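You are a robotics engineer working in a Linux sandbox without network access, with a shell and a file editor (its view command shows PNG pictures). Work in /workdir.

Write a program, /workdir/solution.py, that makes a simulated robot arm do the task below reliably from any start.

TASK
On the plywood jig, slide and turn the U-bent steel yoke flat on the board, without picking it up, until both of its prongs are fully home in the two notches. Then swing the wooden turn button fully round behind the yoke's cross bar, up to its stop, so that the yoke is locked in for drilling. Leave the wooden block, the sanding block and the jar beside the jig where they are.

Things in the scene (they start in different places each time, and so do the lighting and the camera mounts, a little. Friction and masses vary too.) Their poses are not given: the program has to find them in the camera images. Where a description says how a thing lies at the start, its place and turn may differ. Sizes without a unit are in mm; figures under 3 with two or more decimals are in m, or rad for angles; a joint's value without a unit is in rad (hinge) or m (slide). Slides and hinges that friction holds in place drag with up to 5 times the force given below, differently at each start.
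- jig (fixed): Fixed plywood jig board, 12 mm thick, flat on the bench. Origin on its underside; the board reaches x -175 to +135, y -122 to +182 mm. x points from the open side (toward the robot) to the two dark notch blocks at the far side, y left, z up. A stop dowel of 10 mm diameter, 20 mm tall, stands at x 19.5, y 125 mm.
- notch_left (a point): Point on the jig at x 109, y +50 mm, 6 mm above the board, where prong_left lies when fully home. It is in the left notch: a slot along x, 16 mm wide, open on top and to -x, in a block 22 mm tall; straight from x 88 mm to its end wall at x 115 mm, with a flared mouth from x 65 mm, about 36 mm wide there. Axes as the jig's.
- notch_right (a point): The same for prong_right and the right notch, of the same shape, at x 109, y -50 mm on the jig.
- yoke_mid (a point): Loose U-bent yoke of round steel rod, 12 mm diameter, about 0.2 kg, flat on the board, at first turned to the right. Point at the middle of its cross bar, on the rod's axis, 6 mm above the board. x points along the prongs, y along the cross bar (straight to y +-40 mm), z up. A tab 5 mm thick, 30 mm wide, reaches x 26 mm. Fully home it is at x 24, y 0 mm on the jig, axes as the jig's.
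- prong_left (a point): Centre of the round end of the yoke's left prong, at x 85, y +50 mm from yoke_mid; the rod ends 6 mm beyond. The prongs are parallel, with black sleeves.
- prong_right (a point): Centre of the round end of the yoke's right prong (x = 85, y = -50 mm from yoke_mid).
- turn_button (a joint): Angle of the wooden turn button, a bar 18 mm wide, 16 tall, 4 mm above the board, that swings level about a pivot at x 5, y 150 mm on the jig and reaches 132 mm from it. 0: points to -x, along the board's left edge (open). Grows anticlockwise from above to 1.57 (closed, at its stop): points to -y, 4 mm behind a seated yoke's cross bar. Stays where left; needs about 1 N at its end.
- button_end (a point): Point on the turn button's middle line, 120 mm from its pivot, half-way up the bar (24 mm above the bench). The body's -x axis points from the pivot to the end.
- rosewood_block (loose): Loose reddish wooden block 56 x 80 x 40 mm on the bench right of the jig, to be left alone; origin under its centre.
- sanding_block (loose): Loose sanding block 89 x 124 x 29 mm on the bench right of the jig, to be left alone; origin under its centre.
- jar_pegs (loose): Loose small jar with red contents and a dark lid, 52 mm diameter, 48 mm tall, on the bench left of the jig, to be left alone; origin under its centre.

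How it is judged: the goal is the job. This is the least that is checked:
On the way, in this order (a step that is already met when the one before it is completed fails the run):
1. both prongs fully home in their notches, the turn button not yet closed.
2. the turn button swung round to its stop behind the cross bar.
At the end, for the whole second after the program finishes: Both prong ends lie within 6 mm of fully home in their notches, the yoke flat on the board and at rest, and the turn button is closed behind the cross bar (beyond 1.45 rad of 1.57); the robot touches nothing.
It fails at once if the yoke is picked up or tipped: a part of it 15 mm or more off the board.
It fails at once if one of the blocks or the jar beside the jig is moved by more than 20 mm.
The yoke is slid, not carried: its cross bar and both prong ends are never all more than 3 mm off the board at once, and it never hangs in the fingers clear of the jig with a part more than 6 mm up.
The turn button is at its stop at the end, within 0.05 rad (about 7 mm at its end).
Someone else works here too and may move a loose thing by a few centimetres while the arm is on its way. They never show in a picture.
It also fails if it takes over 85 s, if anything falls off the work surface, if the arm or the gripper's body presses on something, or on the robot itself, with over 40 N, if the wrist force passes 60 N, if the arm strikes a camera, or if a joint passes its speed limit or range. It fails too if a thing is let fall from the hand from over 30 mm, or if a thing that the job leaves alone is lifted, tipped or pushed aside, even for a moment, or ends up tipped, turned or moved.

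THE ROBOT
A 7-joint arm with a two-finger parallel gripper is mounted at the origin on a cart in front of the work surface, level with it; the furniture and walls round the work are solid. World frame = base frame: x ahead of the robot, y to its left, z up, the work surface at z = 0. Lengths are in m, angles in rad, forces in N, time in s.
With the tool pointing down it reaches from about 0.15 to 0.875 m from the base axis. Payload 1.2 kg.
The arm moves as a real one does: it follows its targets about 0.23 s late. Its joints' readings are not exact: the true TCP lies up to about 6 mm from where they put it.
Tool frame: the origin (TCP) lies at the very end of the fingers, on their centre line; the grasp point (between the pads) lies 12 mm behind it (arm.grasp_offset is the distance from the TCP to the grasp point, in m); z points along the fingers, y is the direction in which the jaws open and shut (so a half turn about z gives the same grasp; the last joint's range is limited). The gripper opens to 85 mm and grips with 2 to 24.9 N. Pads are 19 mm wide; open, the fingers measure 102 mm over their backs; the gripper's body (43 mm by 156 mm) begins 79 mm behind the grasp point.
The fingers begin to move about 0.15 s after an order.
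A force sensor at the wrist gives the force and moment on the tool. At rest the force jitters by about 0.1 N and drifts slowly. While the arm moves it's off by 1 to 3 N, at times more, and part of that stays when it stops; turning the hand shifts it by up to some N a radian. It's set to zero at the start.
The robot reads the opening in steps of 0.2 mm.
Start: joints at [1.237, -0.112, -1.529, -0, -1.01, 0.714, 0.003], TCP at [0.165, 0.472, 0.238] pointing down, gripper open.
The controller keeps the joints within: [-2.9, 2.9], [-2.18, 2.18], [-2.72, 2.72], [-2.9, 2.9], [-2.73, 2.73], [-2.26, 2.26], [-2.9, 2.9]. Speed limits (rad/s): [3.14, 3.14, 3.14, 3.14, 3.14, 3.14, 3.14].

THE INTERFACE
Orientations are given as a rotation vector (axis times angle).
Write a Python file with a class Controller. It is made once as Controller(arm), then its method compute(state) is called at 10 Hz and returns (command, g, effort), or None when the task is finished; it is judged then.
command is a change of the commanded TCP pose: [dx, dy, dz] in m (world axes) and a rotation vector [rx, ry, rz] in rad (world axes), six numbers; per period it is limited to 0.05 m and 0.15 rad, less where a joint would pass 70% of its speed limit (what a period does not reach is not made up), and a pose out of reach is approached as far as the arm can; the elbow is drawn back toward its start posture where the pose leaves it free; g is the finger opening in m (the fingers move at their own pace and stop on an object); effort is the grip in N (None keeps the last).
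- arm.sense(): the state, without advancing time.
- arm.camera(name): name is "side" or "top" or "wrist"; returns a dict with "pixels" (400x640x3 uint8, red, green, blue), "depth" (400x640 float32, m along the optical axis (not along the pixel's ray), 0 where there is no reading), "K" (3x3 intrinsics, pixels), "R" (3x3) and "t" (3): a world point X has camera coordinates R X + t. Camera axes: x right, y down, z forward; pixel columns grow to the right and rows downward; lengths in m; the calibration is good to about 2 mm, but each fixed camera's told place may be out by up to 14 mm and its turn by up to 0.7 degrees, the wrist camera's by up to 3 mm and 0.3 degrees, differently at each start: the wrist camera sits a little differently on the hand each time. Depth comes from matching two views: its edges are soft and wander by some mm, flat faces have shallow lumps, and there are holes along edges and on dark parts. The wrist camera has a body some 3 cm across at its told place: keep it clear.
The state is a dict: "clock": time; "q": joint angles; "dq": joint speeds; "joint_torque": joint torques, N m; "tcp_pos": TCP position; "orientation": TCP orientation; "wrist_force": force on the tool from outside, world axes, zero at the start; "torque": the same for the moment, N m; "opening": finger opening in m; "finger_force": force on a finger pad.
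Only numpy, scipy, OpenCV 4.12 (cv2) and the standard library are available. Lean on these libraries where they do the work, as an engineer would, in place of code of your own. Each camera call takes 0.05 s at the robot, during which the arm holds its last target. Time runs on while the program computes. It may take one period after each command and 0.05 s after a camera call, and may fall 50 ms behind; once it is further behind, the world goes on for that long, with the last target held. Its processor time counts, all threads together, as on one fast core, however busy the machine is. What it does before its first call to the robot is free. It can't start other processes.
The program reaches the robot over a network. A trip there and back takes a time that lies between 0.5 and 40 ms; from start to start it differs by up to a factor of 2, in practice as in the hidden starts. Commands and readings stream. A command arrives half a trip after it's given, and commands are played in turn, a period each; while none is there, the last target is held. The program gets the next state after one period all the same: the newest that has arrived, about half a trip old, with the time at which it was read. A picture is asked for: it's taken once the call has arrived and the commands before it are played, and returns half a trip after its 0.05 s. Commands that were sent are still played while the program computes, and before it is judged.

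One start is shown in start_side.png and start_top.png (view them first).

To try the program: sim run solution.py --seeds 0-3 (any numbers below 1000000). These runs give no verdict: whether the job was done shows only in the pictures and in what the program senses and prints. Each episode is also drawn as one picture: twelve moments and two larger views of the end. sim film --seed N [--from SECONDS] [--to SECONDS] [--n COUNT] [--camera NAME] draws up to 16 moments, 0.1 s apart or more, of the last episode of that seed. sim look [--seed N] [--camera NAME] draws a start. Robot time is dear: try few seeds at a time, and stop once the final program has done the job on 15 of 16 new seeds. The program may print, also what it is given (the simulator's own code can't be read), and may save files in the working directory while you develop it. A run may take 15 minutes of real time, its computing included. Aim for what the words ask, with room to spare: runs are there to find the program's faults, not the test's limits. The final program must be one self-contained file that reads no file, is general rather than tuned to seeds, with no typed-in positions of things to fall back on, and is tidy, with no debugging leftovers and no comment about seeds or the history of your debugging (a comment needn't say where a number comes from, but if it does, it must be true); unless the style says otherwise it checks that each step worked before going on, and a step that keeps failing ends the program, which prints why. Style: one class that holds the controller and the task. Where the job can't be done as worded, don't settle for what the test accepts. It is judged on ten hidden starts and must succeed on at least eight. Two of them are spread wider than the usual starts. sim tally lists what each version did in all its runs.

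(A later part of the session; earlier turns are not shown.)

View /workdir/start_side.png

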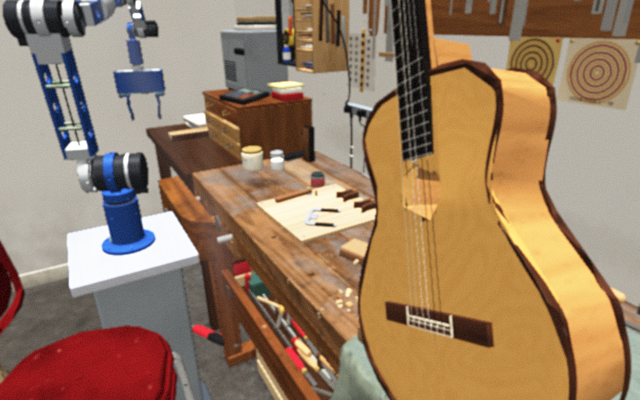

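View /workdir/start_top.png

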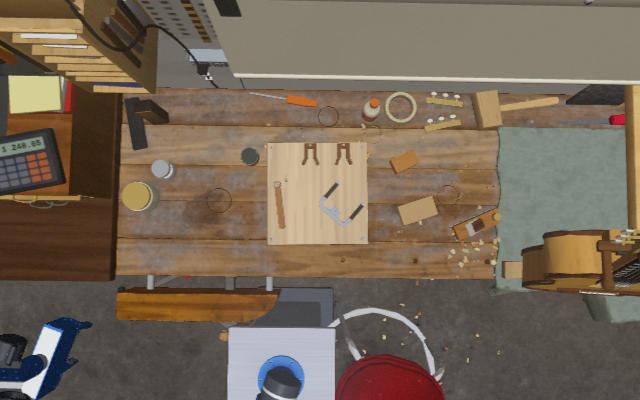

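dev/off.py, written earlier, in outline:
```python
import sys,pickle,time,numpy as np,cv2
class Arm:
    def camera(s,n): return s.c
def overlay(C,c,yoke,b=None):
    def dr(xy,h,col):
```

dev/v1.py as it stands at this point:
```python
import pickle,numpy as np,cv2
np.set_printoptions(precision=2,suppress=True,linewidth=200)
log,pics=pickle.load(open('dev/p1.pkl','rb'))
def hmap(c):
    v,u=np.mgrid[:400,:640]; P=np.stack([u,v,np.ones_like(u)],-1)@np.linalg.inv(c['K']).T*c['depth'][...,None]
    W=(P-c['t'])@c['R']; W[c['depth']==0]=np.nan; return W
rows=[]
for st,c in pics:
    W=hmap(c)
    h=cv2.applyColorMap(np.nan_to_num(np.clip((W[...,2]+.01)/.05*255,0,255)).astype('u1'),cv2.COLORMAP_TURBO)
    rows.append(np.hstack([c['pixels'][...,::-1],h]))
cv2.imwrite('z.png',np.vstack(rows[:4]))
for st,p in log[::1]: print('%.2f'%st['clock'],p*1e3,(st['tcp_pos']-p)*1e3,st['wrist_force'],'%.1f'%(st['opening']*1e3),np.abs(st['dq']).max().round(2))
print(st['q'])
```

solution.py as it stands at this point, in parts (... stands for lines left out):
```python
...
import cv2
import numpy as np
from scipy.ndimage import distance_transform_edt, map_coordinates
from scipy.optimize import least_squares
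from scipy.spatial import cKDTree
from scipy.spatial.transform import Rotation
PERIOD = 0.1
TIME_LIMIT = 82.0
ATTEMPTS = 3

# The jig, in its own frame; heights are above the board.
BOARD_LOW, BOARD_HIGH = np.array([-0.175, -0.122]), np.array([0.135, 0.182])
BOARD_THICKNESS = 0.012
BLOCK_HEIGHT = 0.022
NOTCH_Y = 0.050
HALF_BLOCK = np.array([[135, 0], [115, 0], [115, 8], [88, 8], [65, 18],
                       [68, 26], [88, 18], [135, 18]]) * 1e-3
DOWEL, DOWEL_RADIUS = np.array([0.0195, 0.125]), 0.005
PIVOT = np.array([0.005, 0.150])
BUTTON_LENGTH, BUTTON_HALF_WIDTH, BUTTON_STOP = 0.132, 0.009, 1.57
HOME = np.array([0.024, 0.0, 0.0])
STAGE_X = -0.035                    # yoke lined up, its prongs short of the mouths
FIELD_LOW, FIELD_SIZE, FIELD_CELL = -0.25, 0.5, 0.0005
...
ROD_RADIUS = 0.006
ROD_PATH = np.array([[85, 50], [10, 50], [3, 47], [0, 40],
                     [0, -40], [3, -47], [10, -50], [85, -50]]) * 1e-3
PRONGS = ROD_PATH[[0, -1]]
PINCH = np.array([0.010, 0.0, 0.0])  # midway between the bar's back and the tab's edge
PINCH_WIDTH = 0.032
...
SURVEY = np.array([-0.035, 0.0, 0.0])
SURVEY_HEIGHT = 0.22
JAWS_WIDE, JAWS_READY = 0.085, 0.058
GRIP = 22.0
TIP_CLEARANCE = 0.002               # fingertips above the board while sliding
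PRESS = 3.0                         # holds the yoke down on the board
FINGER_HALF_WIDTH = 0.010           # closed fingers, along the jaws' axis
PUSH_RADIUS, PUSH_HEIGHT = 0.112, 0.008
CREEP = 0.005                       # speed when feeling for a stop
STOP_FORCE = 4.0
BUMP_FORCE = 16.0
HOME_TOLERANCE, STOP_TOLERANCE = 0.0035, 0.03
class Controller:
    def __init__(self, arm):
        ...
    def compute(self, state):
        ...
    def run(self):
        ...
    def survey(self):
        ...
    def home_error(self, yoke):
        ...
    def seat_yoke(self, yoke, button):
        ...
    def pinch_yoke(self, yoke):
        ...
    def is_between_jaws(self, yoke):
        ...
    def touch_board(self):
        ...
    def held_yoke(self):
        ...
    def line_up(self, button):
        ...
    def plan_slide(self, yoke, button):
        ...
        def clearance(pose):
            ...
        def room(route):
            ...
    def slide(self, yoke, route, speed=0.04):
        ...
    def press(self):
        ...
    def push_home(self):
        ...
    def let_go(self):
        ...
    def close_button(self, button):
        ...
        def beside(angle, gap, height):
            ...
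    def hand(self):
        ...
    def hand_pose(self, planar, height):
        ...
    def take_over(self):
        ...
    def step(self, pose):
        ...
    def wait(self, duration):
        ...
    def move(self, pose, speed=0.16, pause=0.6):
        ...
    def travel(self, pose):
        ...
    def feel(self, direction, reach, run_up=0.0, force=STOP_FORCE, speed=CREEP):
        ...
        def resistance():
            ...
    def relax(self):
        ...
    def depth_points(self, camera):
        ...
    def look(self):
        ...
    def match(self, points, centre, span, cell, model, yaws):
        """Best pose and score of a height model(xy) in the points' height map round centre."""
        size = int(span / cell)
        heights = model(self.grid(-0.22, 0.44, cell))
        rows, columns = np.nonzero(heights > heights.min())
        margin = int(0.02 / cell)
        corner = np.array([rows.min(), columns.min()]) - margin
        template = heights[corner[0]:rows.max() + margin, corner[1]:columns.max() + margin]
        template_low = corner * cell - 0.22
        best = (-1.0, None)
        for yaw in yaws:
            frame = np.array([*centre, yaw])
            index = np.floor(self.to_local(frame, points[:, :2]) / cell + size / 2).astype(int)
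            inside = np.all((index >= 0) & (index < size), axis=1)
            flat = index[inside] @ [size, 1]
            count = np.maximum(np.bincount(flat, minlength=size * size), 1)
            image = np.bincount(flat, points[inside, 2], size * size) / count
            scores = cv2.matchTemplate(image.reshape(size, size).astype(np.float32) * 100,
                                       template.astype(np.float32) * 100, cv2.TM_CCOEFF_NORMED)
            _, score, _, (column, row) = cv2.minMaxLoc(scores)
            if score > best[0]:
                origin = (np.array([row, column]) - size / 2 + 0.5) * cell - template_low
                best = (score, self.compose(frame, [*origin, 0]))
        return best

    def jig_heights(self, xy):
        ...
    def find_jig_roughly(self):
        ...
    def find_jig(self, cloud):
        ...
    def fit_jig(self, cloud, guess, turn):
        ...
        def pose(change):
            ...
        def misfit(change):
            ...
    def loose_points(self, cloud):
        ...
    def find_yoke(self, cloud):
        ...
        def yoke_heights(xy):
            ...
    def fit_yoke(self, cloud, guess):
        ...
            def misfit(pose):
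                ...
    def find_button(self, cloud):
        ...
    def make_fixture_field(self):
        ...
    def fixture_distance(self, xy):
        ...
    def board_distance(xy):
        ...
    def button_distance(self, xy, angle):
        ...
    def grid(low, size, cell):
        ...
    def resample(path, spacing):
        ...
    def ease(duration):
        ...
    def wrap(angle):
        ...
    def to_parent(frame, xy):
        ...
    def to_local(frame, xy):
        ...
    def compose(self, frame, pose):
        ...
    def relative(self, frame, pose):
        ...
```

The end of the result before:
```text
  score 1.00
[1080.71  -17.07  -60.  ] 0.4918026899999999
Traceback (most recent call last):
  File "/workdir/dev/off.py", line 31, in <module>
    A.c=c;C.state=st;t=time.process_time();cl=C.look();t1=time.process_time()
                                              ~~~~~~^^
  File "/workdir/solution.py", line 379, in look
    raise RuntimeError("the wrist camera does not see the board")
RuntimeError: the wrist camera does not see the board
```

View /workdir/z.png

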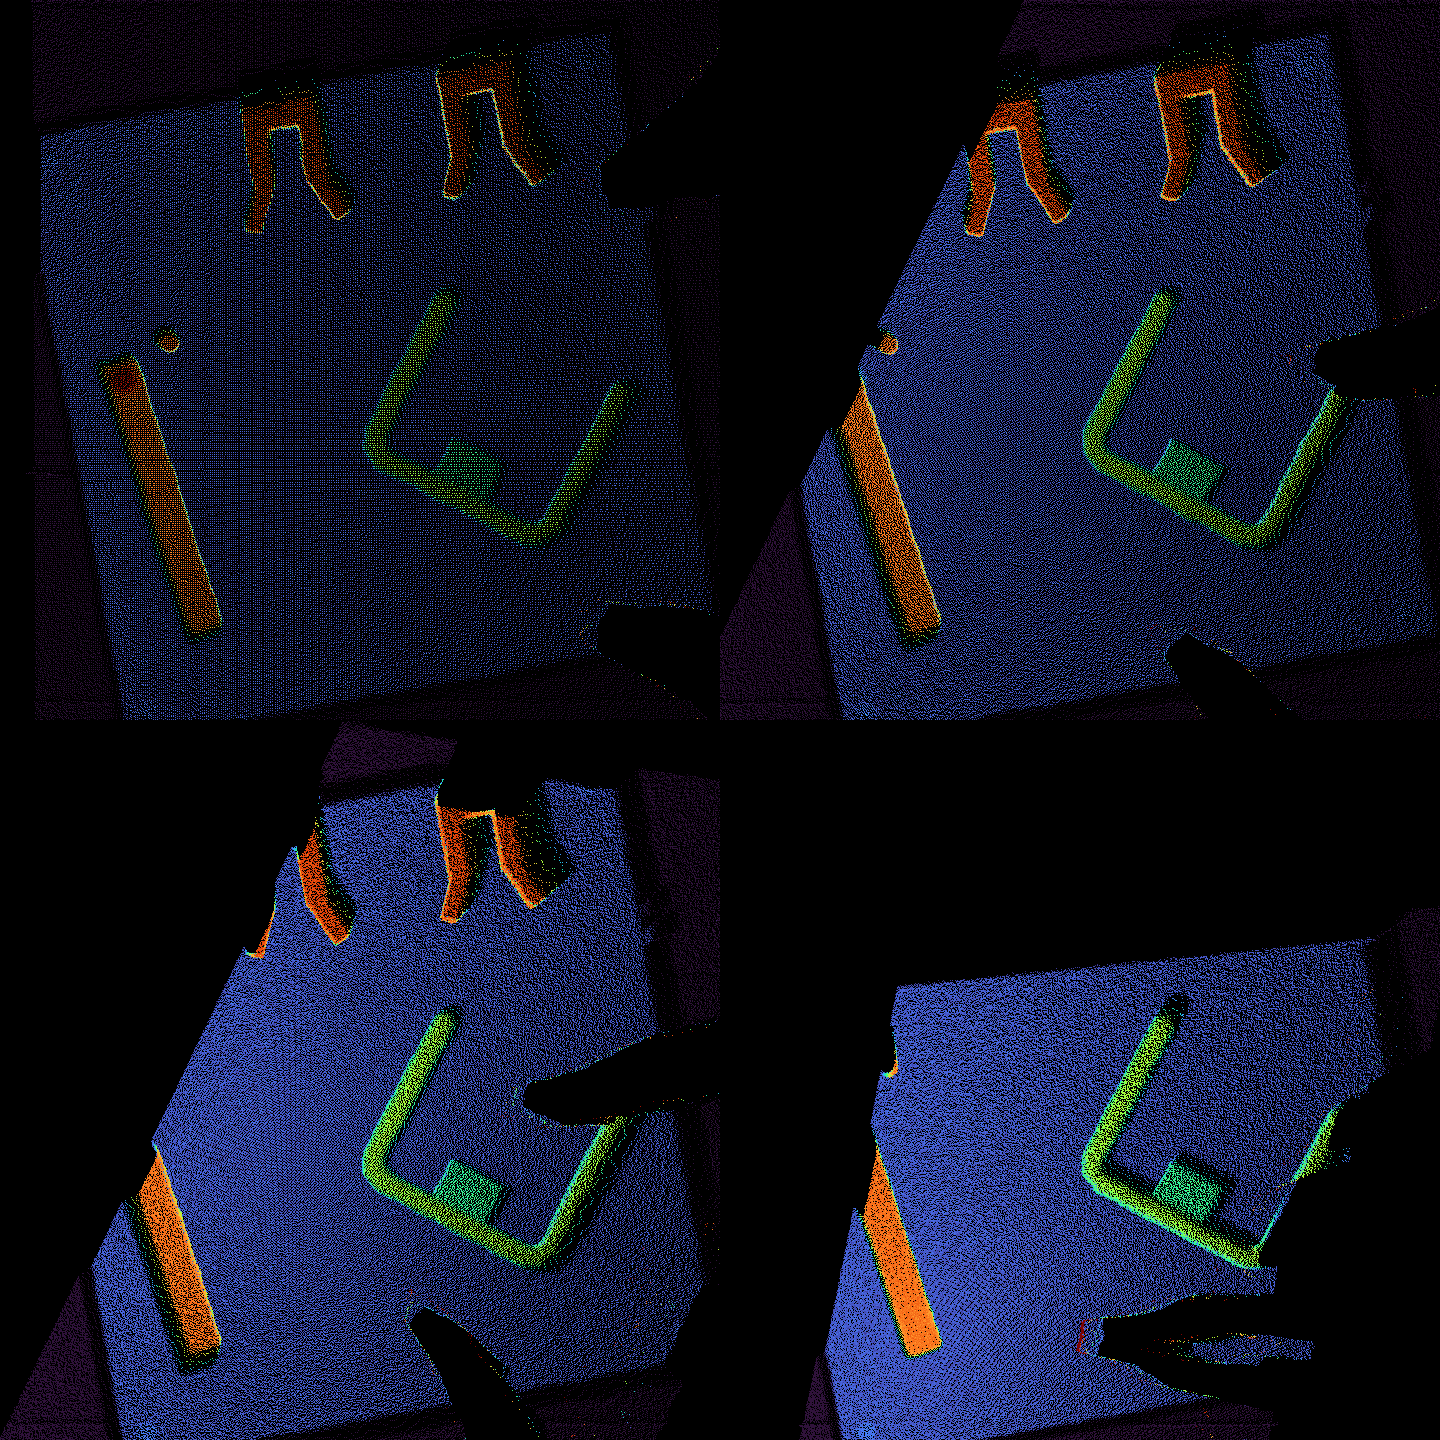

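```bash
cd /workdir; python3 - <<'E'
s=open('solution.py').read()
s=s.replace("""        best = (-1.0, None)
""","""        # A faint chequer keeps the normalised score defined where the map is empty.
        chequer = 0.001 * (np.indices((size, size)).sum(axis=0) % 2)
        best = (-1.0, None)
""")
s=s.replace("""            image = np.bincount(flat, points[inside, 2], size * size) / count
            scores = cv2.matchTemplate(image.reshape(size, size).astype(np.float32) * 100,
""","""            image = (np.bincount(flat, points[inside, 2], size * size) / count).reshape(size, size)
            scores = cv2.matchTemplate((image + chequer).astype(np.float32) * 100,
""")
open('solution.py','w').write(s)
E
python3 dev/off.py
```

View /workdir/z.png

```text
  score 0.73
[581.64  79.09   8.  ] 0.5189450499999999
  score 0.73
  score 0.80
True [591.81  59.74  10.35] (array([511.77,  42.43, -27.49]), array([-81.84,  -2.64, -37.84])) 0.1475176161587625 [0.08 0.22 0.18]
  score 0.80
True [590.59  60.06  10.35] (array([510.99,  43.15, -27.68]), array([-81.34,  -2.33, -38.03])) 0.15386191729264848 [0.1  0.13 0.29]
  score 0.76
True [590.09  59.98  10.35] (array([510.65,  43.19, -27.74]), array([-81.16,  -2.24, -38.09])) 0.1557579400406096 [0.13 0.18 0.29]
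  score 0.76
False [590.09  59.98  10.35] (array([510.45,  42.97, -27.67]), array([-81.4 ,  -2.43, -38.02])) 0.14384408510650323 [0.13 0.05 0.28]
  score 0.60
False [590.09  59.98  10.35] (array([510.27,  42.92, -27.78]), array([-81.59,  -2.44, -38.13])) 0.14747726261246574 [0.11 0.06 0.27]
```

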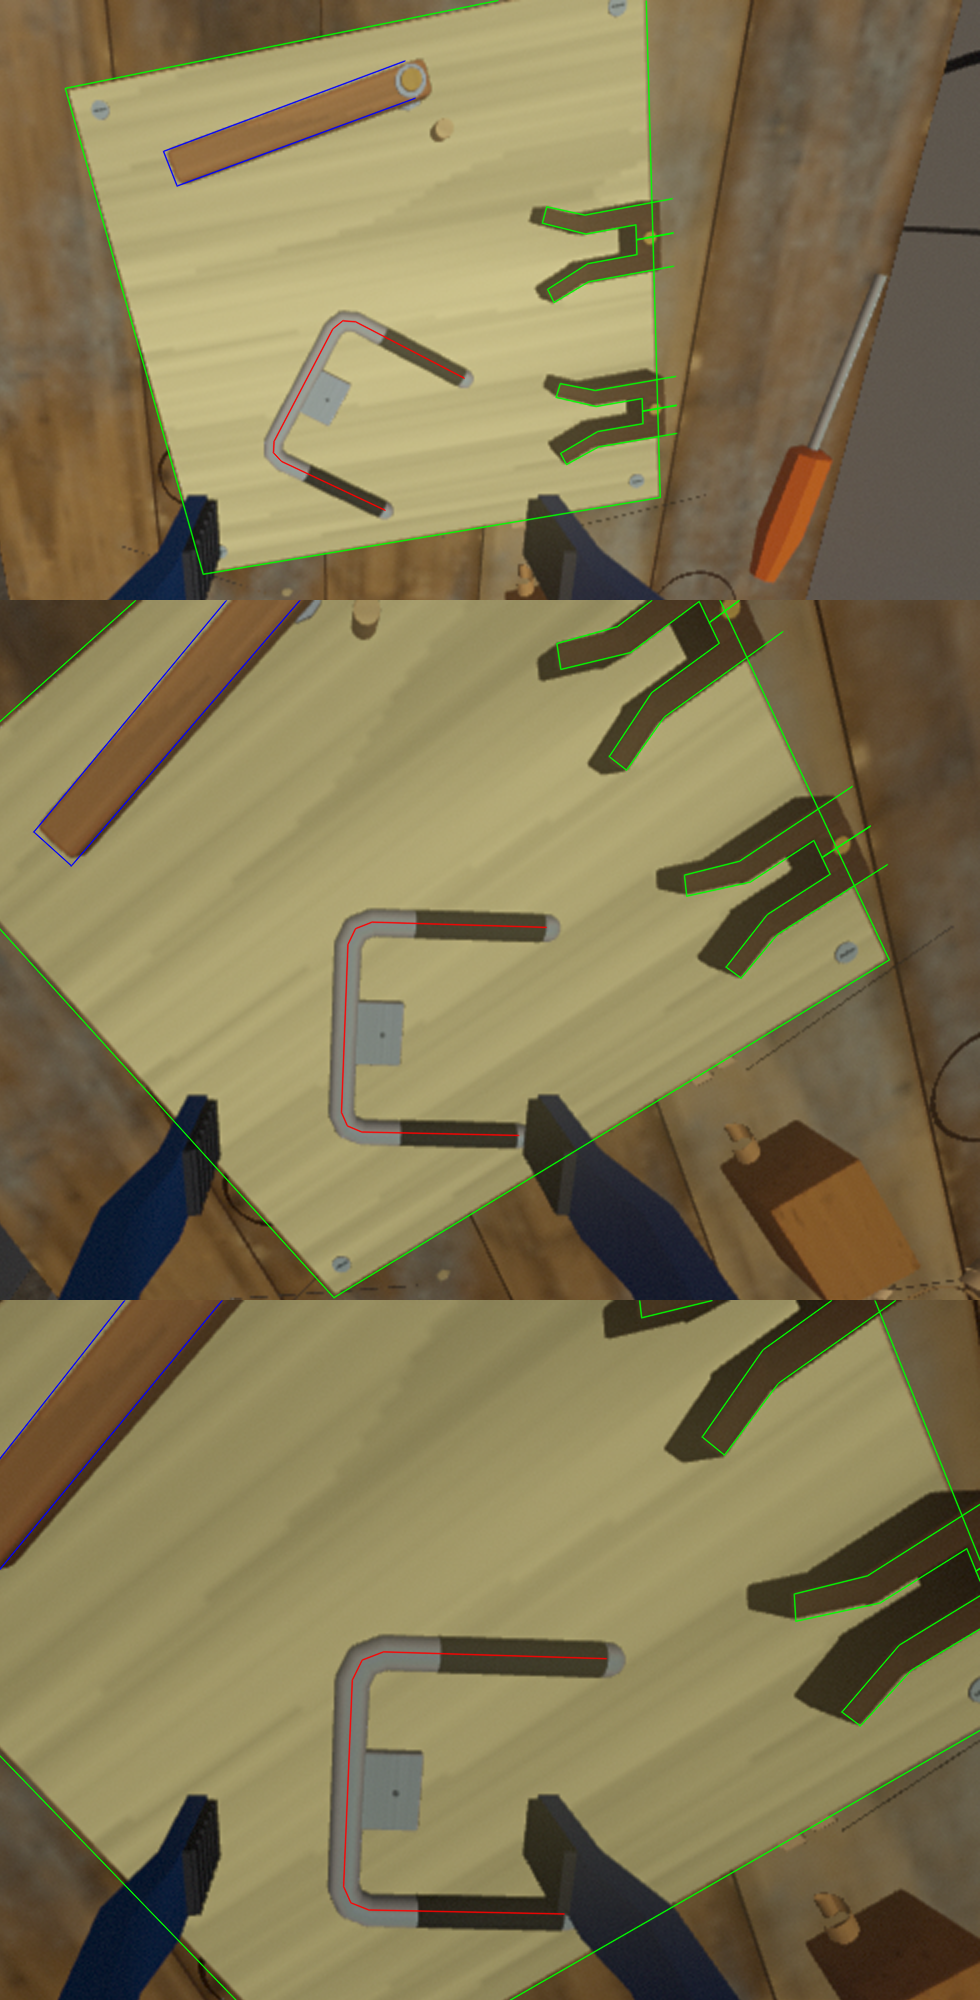

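```bash
cd /workdir; cat > dev/v3.py <<'E'
import sys; sys.path.insert(0,'dev')
from off import *
A=Arm();C=S.Controller(A); log,pics=pickle.load(open('dev/p1.pkl','rb'))
C.jig=np.array([.59181,.05974,np.radians(10.35)]); ims=[]
for st,c in pics[:2]:
    A.c=c;C.state=st;cl=C.look();C.find_jig(cl); xy=C.to_local(C.jig,cl[:,:2])*1e3
    im=np.full((900,1700,3),255,'u1'); f=lambda p:(int((85-p[1])*10),int((145-p[0])*10))
    for x in range(60,145,10): cv2.line(im,f((x,85)),f((x,-85)),(220,220,220)); cv2.putText(im,str(x),f((x,85)),0,.5,(0,0,0))
    for p,h in zip(xy,cl[:,2]):
        if 55<p[0]<145 and abs(p[1])<85: cv2.circle(im,f(p),2,(0,0,255) if h>.017 else (255,150,0) if abs(h)<.003 else (200,200,200),-1)
    for n in(-50,50):
        for m in(1,-1): cv2.polylines(im,[np.array([f(p) for p in S.HALF_BLOCK*1e3*[1,m]+[0,n]])],False,(0,100,0),2)
    ims.append(im)
cv2.imwrite('z.png',np.vstack(ims))
E
python3 dev/v3.py
```

View /workdir/z.png

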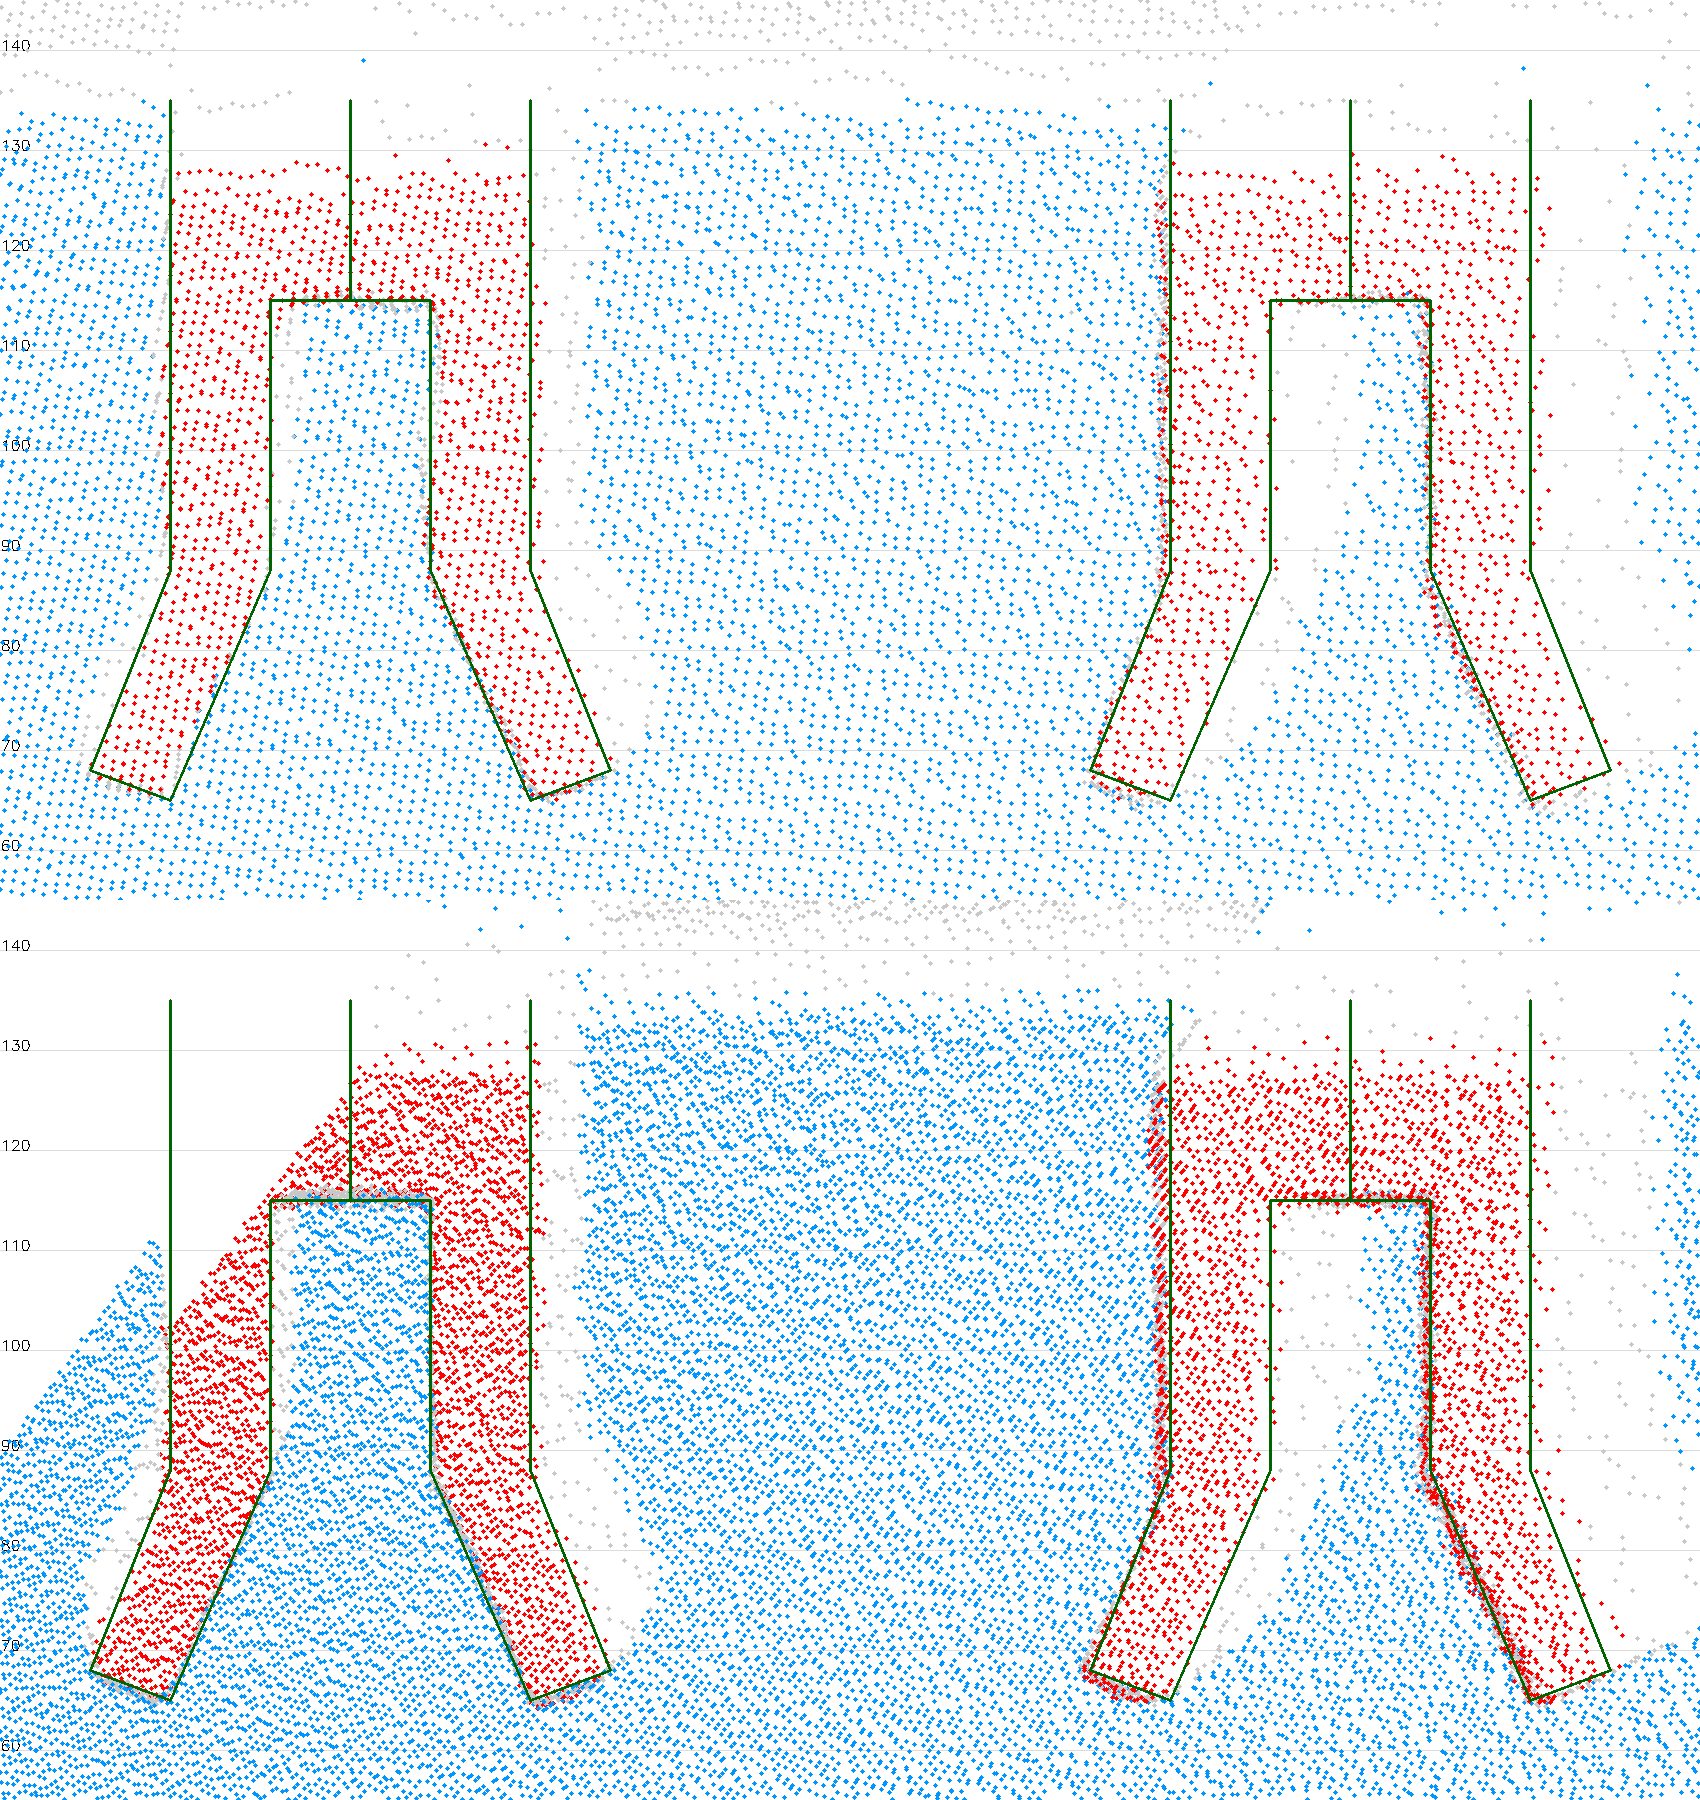

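```bash
cd /workdir; sed -i 's/\[\[135, 0\], \[115, 0\]/[[128, 0], [115, 0]/; s/\[88, 18\], \[135, 18\]\]/[88, 18], [128, 18]]/' solution.py
cat > dev/wrap.py <<'E'


import pickle, time
Base = Controller
U = np.array([1e3, 1e3, 57.3])
class Controller(Base):
    def __init__(s, arm):
        np.set_printoptions(precision=1, suppress=True, linewidth=200)
        s.log=[]; s.pics=[]; s.real=arm
        super().__init__(s)
    def camera(s, n):
        c=s.real.camera(n); s.pics.append((s.state,c,None if s.jig is None else s.jig.copy())); return c
    def where(s):
        g=s.task; n=[]
        while g is not None and hasattr(g,'gi_code'): n.append(g.gi_code.co_name); g=g.gi_yieldfrom
        return '/'.join(n[1:])
    def compute(s, st):
        r=super().compute(st)
        s.log.append((st,None if s.target is None else s.target.copy(),s.where(),s.jig.copy(),s.press_shift))
        if r is None: pickle.dump((s.log,s.pics),open('/workdir/dev/run_%d_%d.pkl'%tuple(s.log[0][3][:2]*1e3),'wb')); print('log run_%d_%d'%tuple(s.log[0][3][:2]*1e3))
        return r
    def fit_yoke(s, cloud, guess):
        y=super().fit_yoke(cloud,guess)
        if y is None: print('%.1f no yoke'%s.state['clock']); return y
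        xy=s.to_local(y,cloud[:,:2]); hs=[]
        for p in ([35,50],[75,50],[0,30],[0,-30],[35,-50]):
            k=(np.linalg.norm(xy-np.array(p)*1e-3,axis=1)<.003)&(cloud[:,2]<.02); hs.append(np.median(cloud[k,2])*1e3 if k.sum()>3 else np.nan)
        print('%.1f'%s.state['clock'],'jig',s.jig*U,'yoke',s.relative(s.jig,y)*U,'inhand',s.relative(s.hand(),s.compose(y,PINCH))*U,'tip %.1f'%((s.state['tcp_pos'][2]-s.board_z-s.touch_offset)*1e3),'off %.1f'%(s.touch_offset*1e3),'open %.1f'%(s.state['opening']*1e3),'tops',np.array(hs))
        return y
    def find_button(s,c):
        b=super().find_button(c); print('   button',b and round(b,3)); return b
    def feel(s,*a,**k):
        r=yield from super().feel(*a,**k); print('%.1f   feel'%s.state['clock'],r,s.state['wrist_force'],s.relative(s.jig,s.hand())*U); return r
E
cat > dev/go.sh <<'E'
cat /workdir/solution.py /workdir/dev/wrap.py > /workdir/dev/dbg.py; cd /workdir; sim run dev/dbg.py --seeds $1
E
cat > dev/tr.py <<'E'
import sys,pickle,numpy as np
np.set_printoptions(precision=1,suppress=True,linewidth=200)
log,pics=pickle.load(open(f'/workdir/dev/{sys.argv[1]}.pkl','rb'))
for st,t,w,j,ps in log[::int(sys.argv[4]) if len(sys.argv)>4 else 1]:
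    if t is not None and float(sys.argv[2])<=st['clock']<=float(sys.argv[3]):
        c,s=np.cos(j[2]),np.sin(j[2]);R=np.array([[c,s,0],[-s,c,0],[0,0,1]])
        print('%.1f'%st['clock'],w[-28:],R@(st['tcp_pos']-[*j[:2],0])*1e3,R@(st['tcp_pos']-t[:3])*1e3,'F',R@st['wrist_force'],'%.1f %.1f'%(st['opening']*1e3,ps*1e3))
E
bash dev/go.sh 1
```

```text
seed 1: ran (43.98 s, 1.09 s of it while the program computed)
  peaks (forces smoothed over 0.04 s; joint_speed as a share of its limit): {'wrist_N': 9.95, 'joint_speed': 0.46}
  printed:
    5.0 jig [592.1  59.6  10.4] yoke [-81.8  -2.4 -38. ] inhand [-32.4 -33.7 -35.7] tip 224.4 off 0.0 open 84.6 tops [12.2 11.7 11.3 11.7 11.4]
       button 0.147
    7.0 jig [592.1  59.6  10.4] yoke [-83.   -1.4 -38.2] inhand [-2.5 -2.  -0.1] tip 73.0 off 0.0 open 58.1 tops [11.9 11.9 11.6 11.9 12. ]
    8.4 jig [592.1  59.6  10.4] yoke [-83.3  -1.4 -38.2] inhand [-1.1 -2.  -0. ] tip 24.6 off 0.0 open 58.1 tops [11.9 12.  11.8 11.7 11.9]
    12.1   feel True [-0.7 -0.1  3.9] [-73.7  -6.5 -37.9]
    12.8 jig [592.1  59.6  10.4] yoke [-83.4  -1.4 -38.3] inhand [ 1.2 -0.7 -0.1] tip 2.0 off 0.1 open 58.1 tops [11.9 11.9 11.5 11.7 11.9]
    13.7 jig [589.8  59.2  10.4] yoke [-81.2  -1.4 -38.1] inhand [-1.  -1.8  0.1] tip 4.3 off 0.1 open 31.2 tops [11.8 12.  11.6 11.7 11.6]
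    16.7 jig [590.6  59.   10.4] yoke [-34.1  -1.    0. ] inhand [-1.1 -1.8  0.1] tip 4.2 off 0.1 open 31.2 tops [11.8 12.  11.7 11.6 11.9]
    16.7 jig [590.7  59.   10.4] yoke [-34.2  -1.    0. ] inhand [-1.1 -1.8  0.1] tip 4.2 off 0.1 open 31.2 tops [11.9 12.1 11.6 11.7 11.9]
    22.4   feel True [-5.1 -0.2  4.8] [36.1  2.3 -0.1]
    26.4 jig [592.1  59.3  10.4] yoke [23.9  1.5 -0.1] inhand [68.8  0.7 -0. ] tip 221.3 off 0.1 open 84.6 tops [12.2 12.1 11.9 11.7 12.2]
       button 0.151
    39.1   feel True [-5.8 -3.7  5.5] [-12.3  41.   -4.7]
    42.5 jig [592.   59.3  10.4] yoke [23.9  1.4  0.1] inhand [67.3  0.3 -0. ] tip 221.8 off 0.1 open 84.6 tops [11.8 12.2 11.6 11.9 11.9]
       button 1.567
    Done: prongs 1.5 mm from home, button at 1.567 rad.
    log run_581_79
seed 1 drawn, picture: /workdir/pics/film_3_1.png
1 run
```

View /workdir/pics/film_3_1.png

```bash
cd /workdir; python3 dev/tr.py run_581_79 11.5 24 2;  python3 dev/tr.py run_581_79 29 41 2
```

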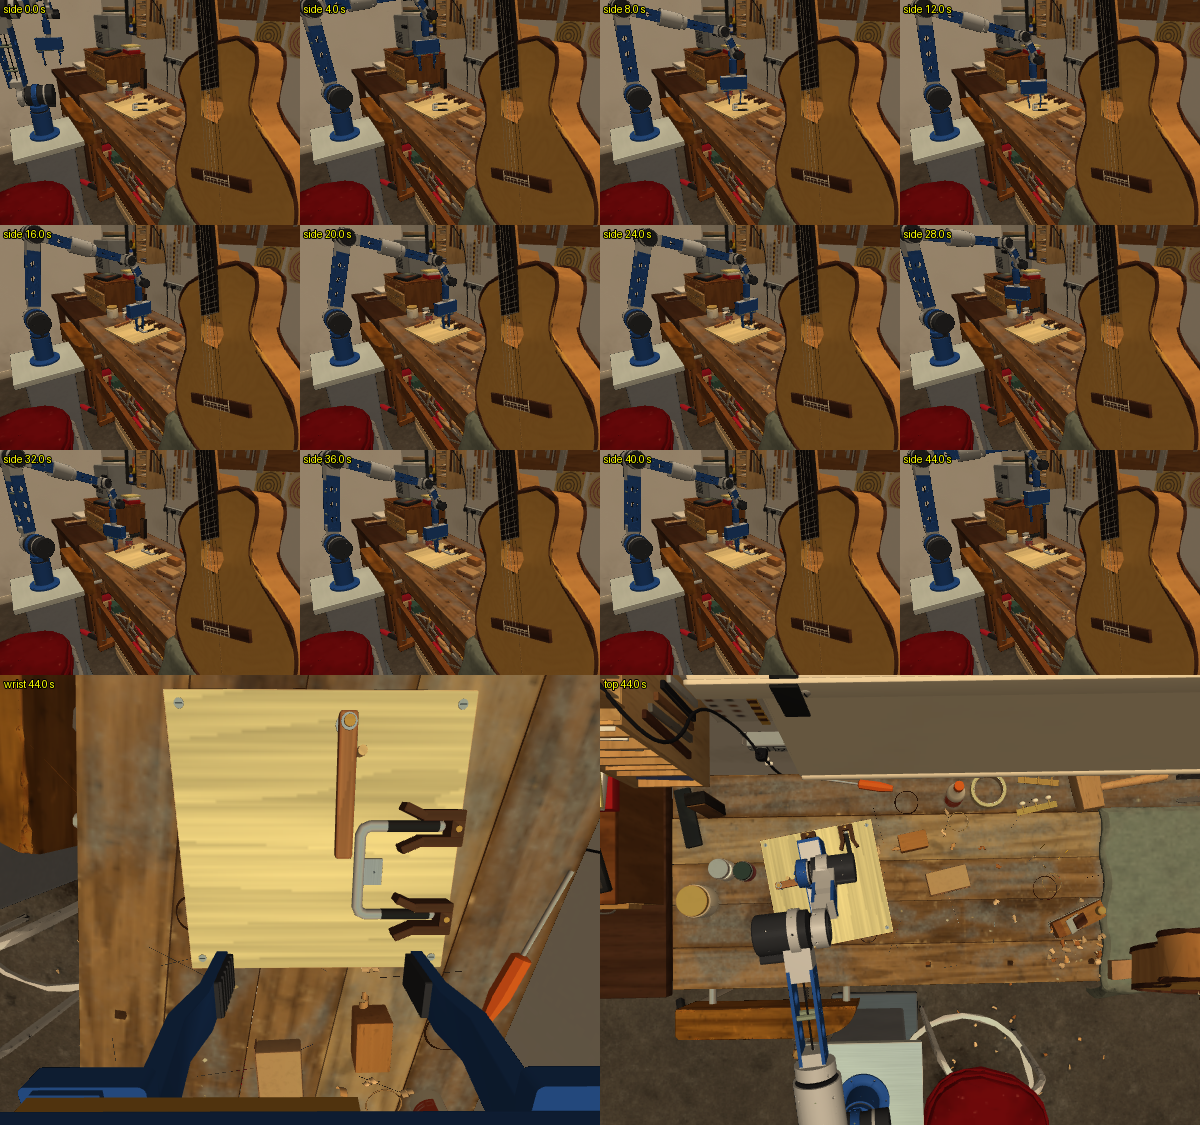

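```text
11.7 h_yoke/touch_board/feel/feel [-73.7  -6.6  11.6] [1.7 1.  4.7] F [-0.2 -0.3  0. ] 58.1 0.0
11.9 h_yoke/touch_board/feel/feel [-73.8  -6.6  10.2] [1.7 1.  4.6] F [-0.4 -0.2  0.1] 58.1 0.0
12.1 _yoke/pinch_yoke/touch_board [-73.7  -6.5   9.6] [ 1.7  1.1 -2. ] F [-0.7 -0.   3.9] 58.1 0.0
12.3 /pinch_yoke/touch_board/wait [-73.6  -6.5   9.6] [ 1.8  1.1 -2. ] F [-1.   0.   5.7] 58.1 0.0
12.5 /pinch_yoke/touch_board/wait [-73.8  -6.7   9.7] [ 1.6  0.9 -1.9] F [-0.2 -0.1  0.8] 58.1 0.0
12.7 /pinch_yoke/touch_board/wait [-76.4  -6.3  10.8] [-0.9  1.3 -0.9] F [-0.2  0.2  0.5] 58.1 0.0
13.0 seat_yoke/pinch_yoke/wait [-74.5  -6.4  13.4] [0.9 1.1 1.7] F [ 0.1 -0.3  0.1] 58.1 0.0
13.2 seat_yoke/pinch_yoke/wait [-74.1  -6.6  13.8] [1.4 1.  2.2] F [-0.3 -0.   0. ] 45.0 0.0
13.4 seat_yoke/pinch_yoke/wait [-73.8  -6.7  13.9] [1.7 0.9 2.3] F [-0.  -0.1 -0.2] 31.2 0.0
13.6 seat_yoke/pinch_yoke/wait [-73.8  -6.7  13.9] [1.7 0.9 2.3] F [ 0.1 -0.1  0. ] 31.2 0.0
14.0 seat_yoke/line_up/slide [-71.4  -6.8  13.9] [0.6 0.8 2.6] F [-0.1  0.  -0.1] 31.2 -0.3
14.2 seat_yoke/line_up/slide [-71.6  -6.8  14. ] [-2.6  0.3  3. ] F [-0.1  0.1 -1.6] 31.2 -0.7
14.4 seat_yoke/line_up/slide [-69.2  -7.   14.6] [-4.6 -0.5  4. ] F [-0.5  0.1 -1.8] 31.2 -1.0
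14.6 seat_yoke/line_up/slide [-65.9  -6.8  13.9] [-6.7 -1.2  3.7] F [-0.6  0.5 -0.6] 31.2 -1.4
14.8 seat_yoke/line_up/slide [-60.7  -6.1  13.9] [-7.6 -1.3  3.9] F [-0.4  0.2  0.8] 31.2 -1.6
15.0 seat_yoke/line_up/slide [-54.9  -5.2  13.9] [-8.1 -1.4  4. ] F [-1.  -0.4  1.3] 31.2 -1.8
15.2 seat_yoke/line_up/slide [-48.7  -4.2  13.8] [-8.1 -1.5  4.1] F [-0.7  0.1  1.6] 31.2 -1.9
15.4 seat_yoke/line_up/slide [-42.5  -3.3  13.8] [-7.4 -1.5  4.2] F [-0.2 -0.3  2.2] 31.2 -2.1
15.6 seat_yoke/line_up/slide [-36.5  -2.3  13.8] [-6.2 -1.4  4.3] F [-0.5  0.1  2.3] 31.2 -2.2
15.8 seat_yoke/line_up/slide [-31.2  -1.4  13.8] [-4.3 -1.1  4.4] F [-0.2  1.1  1.8] 31.2 -2.3
16.0 seat_yoke/line_up/slide [-26.9  -0.6  13.7] [-1.9 -0.6  4.4] F [-0.7  0.3  4.4] 31.2 -2.3
16.2 seat_yoke/line_up/slide [-23.9   0.   13.7] [ 0.9 -0.   4.2] F [-1.   0.7  5.8] 31.2 -2.1
16.4 seat_yoke/line_up/slide [-22.5   0.3  13.7] [2.2 0.3 4. ] F [-1.   0.5  5.5] 31.2 -1.9
16.6 seat_yoke/line_up/slide [-22.3   0.4  13.7] [2.4 0.3 3.9] F [-0.9  0.4  5. ] 31.2 -1.8
17.1 seat_yoke/push_home/slide [-23.    0.8  13.7] [1.3 0.3 3.7] F [-0.9  0.4  5.4] 31.2 -1.7
17.4 seat_yoke/push_home/slide [-22.7   0.8  13.7] [-1.9  0.3  3.6] F [-1.1  0.4  4.9] 31.2 -1.5
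17.6 seat_yoke/push_home/slide [-21.    1.   13.7] [-5.4  0.4  3.5] F [-1.   0.8  4.8] 31.2 -1.4
17.8 seat_yoke/push_home/slide [-17.    1.3  13.7] [-7.7  0.6  3.3] F [-1.   1.1  5.2] 31.2 -1.3
17.9 seat_yoke/push_home/slide [-11.4   1.5  13.7] [-9.1  0.6  3.2] F [-1.1  0.9  4.7] 31.2 -1.1
18.1 seat_yoke/push_home/slide [-4.9  1.7 13.7] [-9.7  0.6  3. ] F [-0.8  0.8  5. ] 31.2 -1.0
18.4 seat_yoke/push_home/slide [ 2.1  1.8 13.7] [-9.5  0.7  2.9] F [-0.9  1.   5.4] 31.2 -0.9
18.6 seat_yoke/push_home/slide [ 9.   2.  13.6] [-8.4  0.7  2.7] F [-1.2  0.8  5.3] 31.2 -0.7
18.8 seat_yoke/push_home/slide [15.4  2.1 13.6] [-6.5  0.7  2.6] F [-0.9  0.6  5.3] 31.2 -0.6
18.9 seat_yoke/push_home/slide [20.6  2.2 13.6] [-3.7  0.8  2.4] F [-0.8  0.5  4.9] 31.2 -0.5
19.1 seat_yoke/push_home/slide [24.3  2.3 13.6] [-0.3  0.8  2.3] F [-1.1  0.4  4.7] 31.2 -0.4
19.4 seat_yoke/push_home/slide [25.8  2.3 13.6] [1.2 0.9 2.2] F [-0.7  0.8  4.8] 31.2 -0.2
19.6 seat_yoke/push_home/slide [26.2  2.3 13.6] [1.6 0.9 2.1] F [-0.7  0.6  4.6] 31.2 -0.1
19.8 eat_yoke/push_home/feel/feel [26.4  2.3 13.6] [0.8 0.9 2.1] F [-0.8  0.5  4.2] 31.2 -0.1
19.9 eat_yoke/push_home/feel/feel [26.9  2.3 13.6] [0.3 0.9 2.1] F [-0.7  0.6  3.9] 31.2 -0.1
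20.1 eat_yoke/push_home/feel/feel [27.7  2.4 13.6] [0.1 1.  2.1] F [-0.8  0.7  3.5] 31.2 -0.1
20.4 eat_yoke/push_home/feel/feel [28.6  2.3 13.6] [-0.   0.9  2.1] F [-0.5  0.7  3. ] 31.2 -0.1
20.6 eat_yoke/push_home/feel/feel [29.5  2.3 13.6] [-0.1  0.9  2.1] F [-0.4  0.6  3. ] 31.2 -0.1
20.8 eat_yoke/push_home/feel/feel [30.3  2.4 13.7] [-0.3  0.9  2.2] F [-0.6  0.5  3. ] 31.2 -0.1
20.9 eat_yoke/push_home/feel/feel [31.4  2.4 13.6] [-0.2  1.   2.1] F [-0.4  0.6  2.5] 31.2 -0.1
21.1 eat_yoke/push_home/feel/feel [32.4  2.3 13.6] [-0.1  0.9  2.1] F [-0.2  0.6  2. ] 31.2 -0.1
21.4 eat_yoke/push_home/feel/feel [33.5  2.3 13.6] [-0.1  0.9  2.1] F [-0.2  0.9  2. ] 31.2 -0.1
21.6 eat_yoke/push_home/feel/feel [34.6  2.4 13.7] [-0.   0.9  2.2] F [-0.   1.1  1.9] 31.2 -0.1
21.8 eat_yoke/push_home/feel/feel [35.5  2.3 13.6] [-0.1  0.9  2.1] F [-0.   0.8  1.6] 31.2 -0.1
21.9 eat_yoke/push_home/feel/feel [35.9  2.4 13.6] [-0.7  1.   2.1] F [-0.8  0.9  1.9] 31.2 -0.1
22.1 eat_yoke/push_home/feel/feel [36.   2.4 13.6] [-1.6  1.   2.1] F [-2.3  0.9  2.8] 31.2 -0.1
22.4 eat_yoke/push_home/feel/feel [36.1  2.3 13.6] [-2.5  0.9  2.1] F [-4.4  0.7  4.4] 31.2 -0.1
22.6 seat_yoke/push_home/wait [36.1  2.4 13.6] [-2.5  1.   2.1] F [-5.6  0.8  5.2] 31.2 -0.1
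22.8 at_yoke/push_home/relax/wait [36.1  2.4 13.6] [ 0. -0.  0.] F [-6.   0.9  5.4] 31.2 -0.1
22.9 at_yoke/push_home/relax/wait [36.1  2.4 13.6] [ 0. -0.  0.] F [-5.4  0.7  4. ] 31.2 -0.1
23.1 seat_yoke/let_go/wait [36.1  2.4 13.6] [-0.   0.   0.1] F [-5.1  0.7  2.5] 31.2 -0.1
23.4 seat_yoke/let_go/wait [42.   2.7 14.4] [5.9 0.3 0.8] F [0.4 0.6 0.1] 44.2 -0.1
23.6 seat_yoke/let_go/wait [43.   3.6 16.7] [6.9 1.2 3.1] F [1.1 1.  0.1] 57.7 -0.1
23.8 seat_yoke/let_go/move [39.8  4.2 16.4] [ 3.7  1.8 -5.9] F [ 1.   0.8 -0.1] 58.1 -0.1
23.9 seat_yoke/let_go/move [37.3  4.4 18.5] [  1.2   2.  -23. ] F [ 1.2  1.3 -0.1] 58.1 -0.1
29.2 close_button/move [-108.4  163.1   62.2] [1.7 1.2 6.6] F [-1.5  0.3 -0.1] 0.4 -0.1
29.4 close_button/move [-108.4  163.1   60.1] [ 1.7  1.2 11.1] F [-1.8  0.3  0.1] 0.4 -0.1
29.6 close_button/move [-108.4  162.9   55.2] [ 1.7  1.  14.3] F [-1.2 -0.1 -0. ] 0.4 -0.1
29.8 close_button/move [-108.4  162.7   48.2] [ 1.7  0.9 15.6] F [-2.   0.2 -0.1] 0.4 -0.1
30.0 close_button/move [-108.4  162.7   40.1] [ 1.7  0.9 15. ] F [-1.4  0.3 -0. ] 0.4 -0.1
30.2 close_button/move [-108.4  162.7   32.3] [ 1.7  0.9 12.5] F [-2.   0.4 -0.3] 0.4 -0.1
30.4 close_button/move [-108.4  162.7   25.7] [1.6 0.9 7.9] F [-1.5  0.7  0.1] 0.4 -0.1
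30.6 close_button/move/wait [-108.5  162.7   21.6] [1.6 0.8 3.9] F [-1.5  0.  -0. ] 0.4 -0.1
30.8 close_button/move [-108.3  162.8   20.4] [1.2 4.4 2.7] F [-1.8  0.2  0.2] 0.4 -0.1
31.0 close_button/move [-108.2  161.4   20.1] [0.6 8.4 2.4] F [-1.5 -0.2  0. ] 0.4 -0.1
31.2 close_button [-107.7  157.    19.6] [0.9 5.2 1.9] F [-1.6  0.4  0.1] 0.4 -0.1
31.4 close_button [-107.1  152.7   19.3] [1.5 2.6 1.5] F [-1.8  0.2  0.4] 0.4 -0.1
31.6 close_button [-107.5  152.5   19. ] [1.1 5.7 1.3] F [-1.8  0.2 -0.1] 0.4 -0.1
31.8 close_button [-107.5  151.2   19.1] [0.8 9.  1.4] F [-2.3  2.3 -1.1] 0.4 -0.1
32.0 close_button [-107.5  146.9   19.2] [ 0.3 10.6  1.4] F [-2.3  2.3 -2.4] 0.4 -0.1
32.2 close_button [-107.1  141.2   19.7] [-0.4 11.7  1.9] F [-2.6  2.3 -2.2] 0.4 -0.1
32.4 close_button [-106.4  134.6   19.7] [-1.4 12.8  1.9] F [-1.9  2.3 -2.9] 0.4 -0.1
32.6 close_button [-105.2  127.2   19.7] [-2.6 13.7  1.9] F [-1.8  2.  -2.9] 0.4 -0.1
32.8 close_button [-103.3  119.3   19.8] [-4.  14.4  2. ] F [-1.5  2.6 -1.6] 0.4 -0.1
33.0 close_button [-100.6  111.    19.7] [-5.6 14.8  1.9] F [-2.   2.8 -0.2] 0.4 -0.1
33.2 close_button [-97.2 102.5  19.7] [-7.2 14.8  1.9] F [-1.1  2.4 -0.6] 0.4 -0.1
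33.4 close_button [-92.9  94.   19.7] [-8.8 14.5  1.9] F [-0.9  2.4 -1.5] 0.4 -0.1
33.6 close_button [-87.8  85.8  19.6] [-10.3  13.9   1.9] F [-1.1  3.4 -0.8] 0.4 -0.1
33.8 close_button [-82.8  78.   19.7] [-12.3  12.8   1.9] F [-0.7  2.7 -0.2] 0.4 -0.1
34.0 close_button [-76.4  70.6  19.7] [-13.3  11.5   1.9] F [-0.5  2.1  0.3] 0.4 -0.1
34.2 close_button [-69.7  64.1  19.7] [-13.9  10.1   1.9] F [-1.4  2.5 -0.3] 0.4 -0.1
34.4 close_button [-62.8  58.4  19.6] [-14.1   8.5   1.9] F [-1.3  2.9 -0. ] 0.4 -0.1
34.6 close_button [-55.9  53.6  19.6] [-13.9   7.    1.8] F [-1.1  2.6  0.4] 0.4 -0.1
34.8 close_button [-49.2  49.6  19.6] [-13.2   5.5   1.8] F [-1.1  2.6  0.6] 0.4 -0.1
35.0 close_button [-43.1  46.5  19.6] [-12.    4.2   1.8] F [-1.2  2.3  1. ] 0.4 -0.1
35.2 close_button [-36.5  43.8  19.5] [-9.2  2.7  1.8] F [-1.3  1.8 -0.1] 0.4 -0.1
35.4 close_button [-30.2  41.7  19.6] [-5.2  1.3  1.8] F [-1.2  1.5 -0.4] 0.4 -0.1
35.6 close_button [-26.   40.4  19.6] [-1.9  0.3  1.8] F [-1.8  0.6 -0.5] 0.4 -0.1
35.8 close_button/wait [-23.8  39.9  19.6] [ 0.3 -0.3  1.8] F [-1.7  0.7 -0.6] 0.4 -0.1
36.0 close_button/feel/feel [-23.1  39.7  19.6] [ 0.5 -0.5  1.9] F [-1.7  0.7 -1.1] 0.4 -0.1
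36.2 close_button/feel/feel [-22.9  39.7  19.6] [-0.3 -0.5  1.9] F [-1.8  0.8 -1.7] 0.4 -0.1
36.4 close_button/feel/feel [-22.   39.5  19.7] [-0.4 -0.7  1.9] F [-1.7  0.5 -2. ] 0.4 -0.1
36.6 close_button/feel/feel [-21.   39.4  19.9] [-0.4 -0.8  2.1] F [-2.2 -0.2 -2.1] 0.4 -0.1
36.8 close_button/feel/feel [-19.8  39.3  20. ] [-0.3 -0.9  2.2] F [-2.  -0.7 -2.2] 0.4 -0.1
37.0 close_button/feel/feel [-18.5  39.7  20.3] [ 0.1 -0.4  2.6] F [-2.2 -1.5 -0.9] 0.4 -0.1
37.2 close_button/feel/feel [-17.2  40.1  20.5] [ 0.3 -0.1  2.8] F [-2.2 -1.7 -0.6] 0.4 -0.1
37.4 close_button/feel/feel [-16.2  40.3  20.5] [0.4 0.1 2.8] F [-1.9 -1.4 -0.2] 0.4 -0.1
37.6 close_button/feel/feel [-15.2  40.6  20.5] [0.4 0.5 2.7] F [-2.1 -1.9  0.5] 0.4 -0.1
37.8 close_button/feel/feel [-14.2  40.9  20.5] [0.4 0.7 2.7] F [-2.1 -2.2  0.5] 0.4 -0.1
38.0 close_button/feel/feel [-13.2  41.   20.4] [0.3 0.9 2.6] F [-2.2 -2.   0.7] 0.4 -0.1
38.2 close_button/feel/feel [-12.5  41.1  20.3] [0.1 0.9 2.6] F [-2.3 -2.2  1.3] 0.4 -0.1
38.4 close_button/feel/feel [-12.4  41.   20.3] [-0.8  0.8  2.5] F [-3.3 -2.8  2.7] 0.4 -0.1
38.6 close_button/feel/feel [-12.4  41.   20.3] [-1.8  0.8  2.5] F [-4.2 -2.7  3.3] 0.4 -0.1
38.8 close_button/feel/feel [-12.4  40.9  20.2] [-2.8  0.8  2.5] F [-5.1 -2.7  4.4] 0.4 -0.1
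39.0 close_button/feel/feel [-12.3  41.   20.2] [-3.7  0.8  2.5] F [-5.9 -2.8  5.1] 0.4 -0.1
39.2 close_button/relax/wait [-12.3  41.   20.2] [ 0.  0. -0.] F [-6.7 -2.6  5.7] 0.4 -0.1
39.4 close_button/relax/wait [-12.3  41.   20.5] [-0.   0.   0.2] F [-5.5 -3.   1.3] 0.4 -0.1
39.6 close_button/move [-12.3  41.   20.5] [ 5.9 -0.5  2.1] F [-4.5 -3.1 -0.3] 0.4 -0.1
39.8 close_button/move/wait [-12.4  41.1  20.5] [ 7.8 -0.6  2.7] F [-2.9 -3.1 -0.4] 0.4 -0.1
40.0 close_button/move [-12.5  44.   21. ] [ 7.7  2.4 -7.1] F [-0.1 -0.3 -0.3] 0.4 -0.1
40.2 close_button/move [-15.2  48.8  25.1] [  5.    7.1 -24.2] F [ 0.9  1.1 -0. ] 0.4 -0.1
40.4 close_button/move [-20.1  45.7  37. ] [  0.2   4.  -29.9] F [0.8 0.7 0.4] 0.4 -0.1
40.6 survey/travel/move [-18.5  42.2  57.7] [  2.    1.2 -14.7] F [ 0.9  0.4 -0.5] 0.4 -0.1
40.8 survey/travel/move [-18.6  41.1  69.9] [  3.7   5.1 -21.5] F [1.3 1.3 0. ] 2.6 -0.1
41.0 survey/travel/move [-20.   41.5  81.8] [  5.1  13.5 -40.7] F [1.  0.8 0.5] 26.3 -0.1
```

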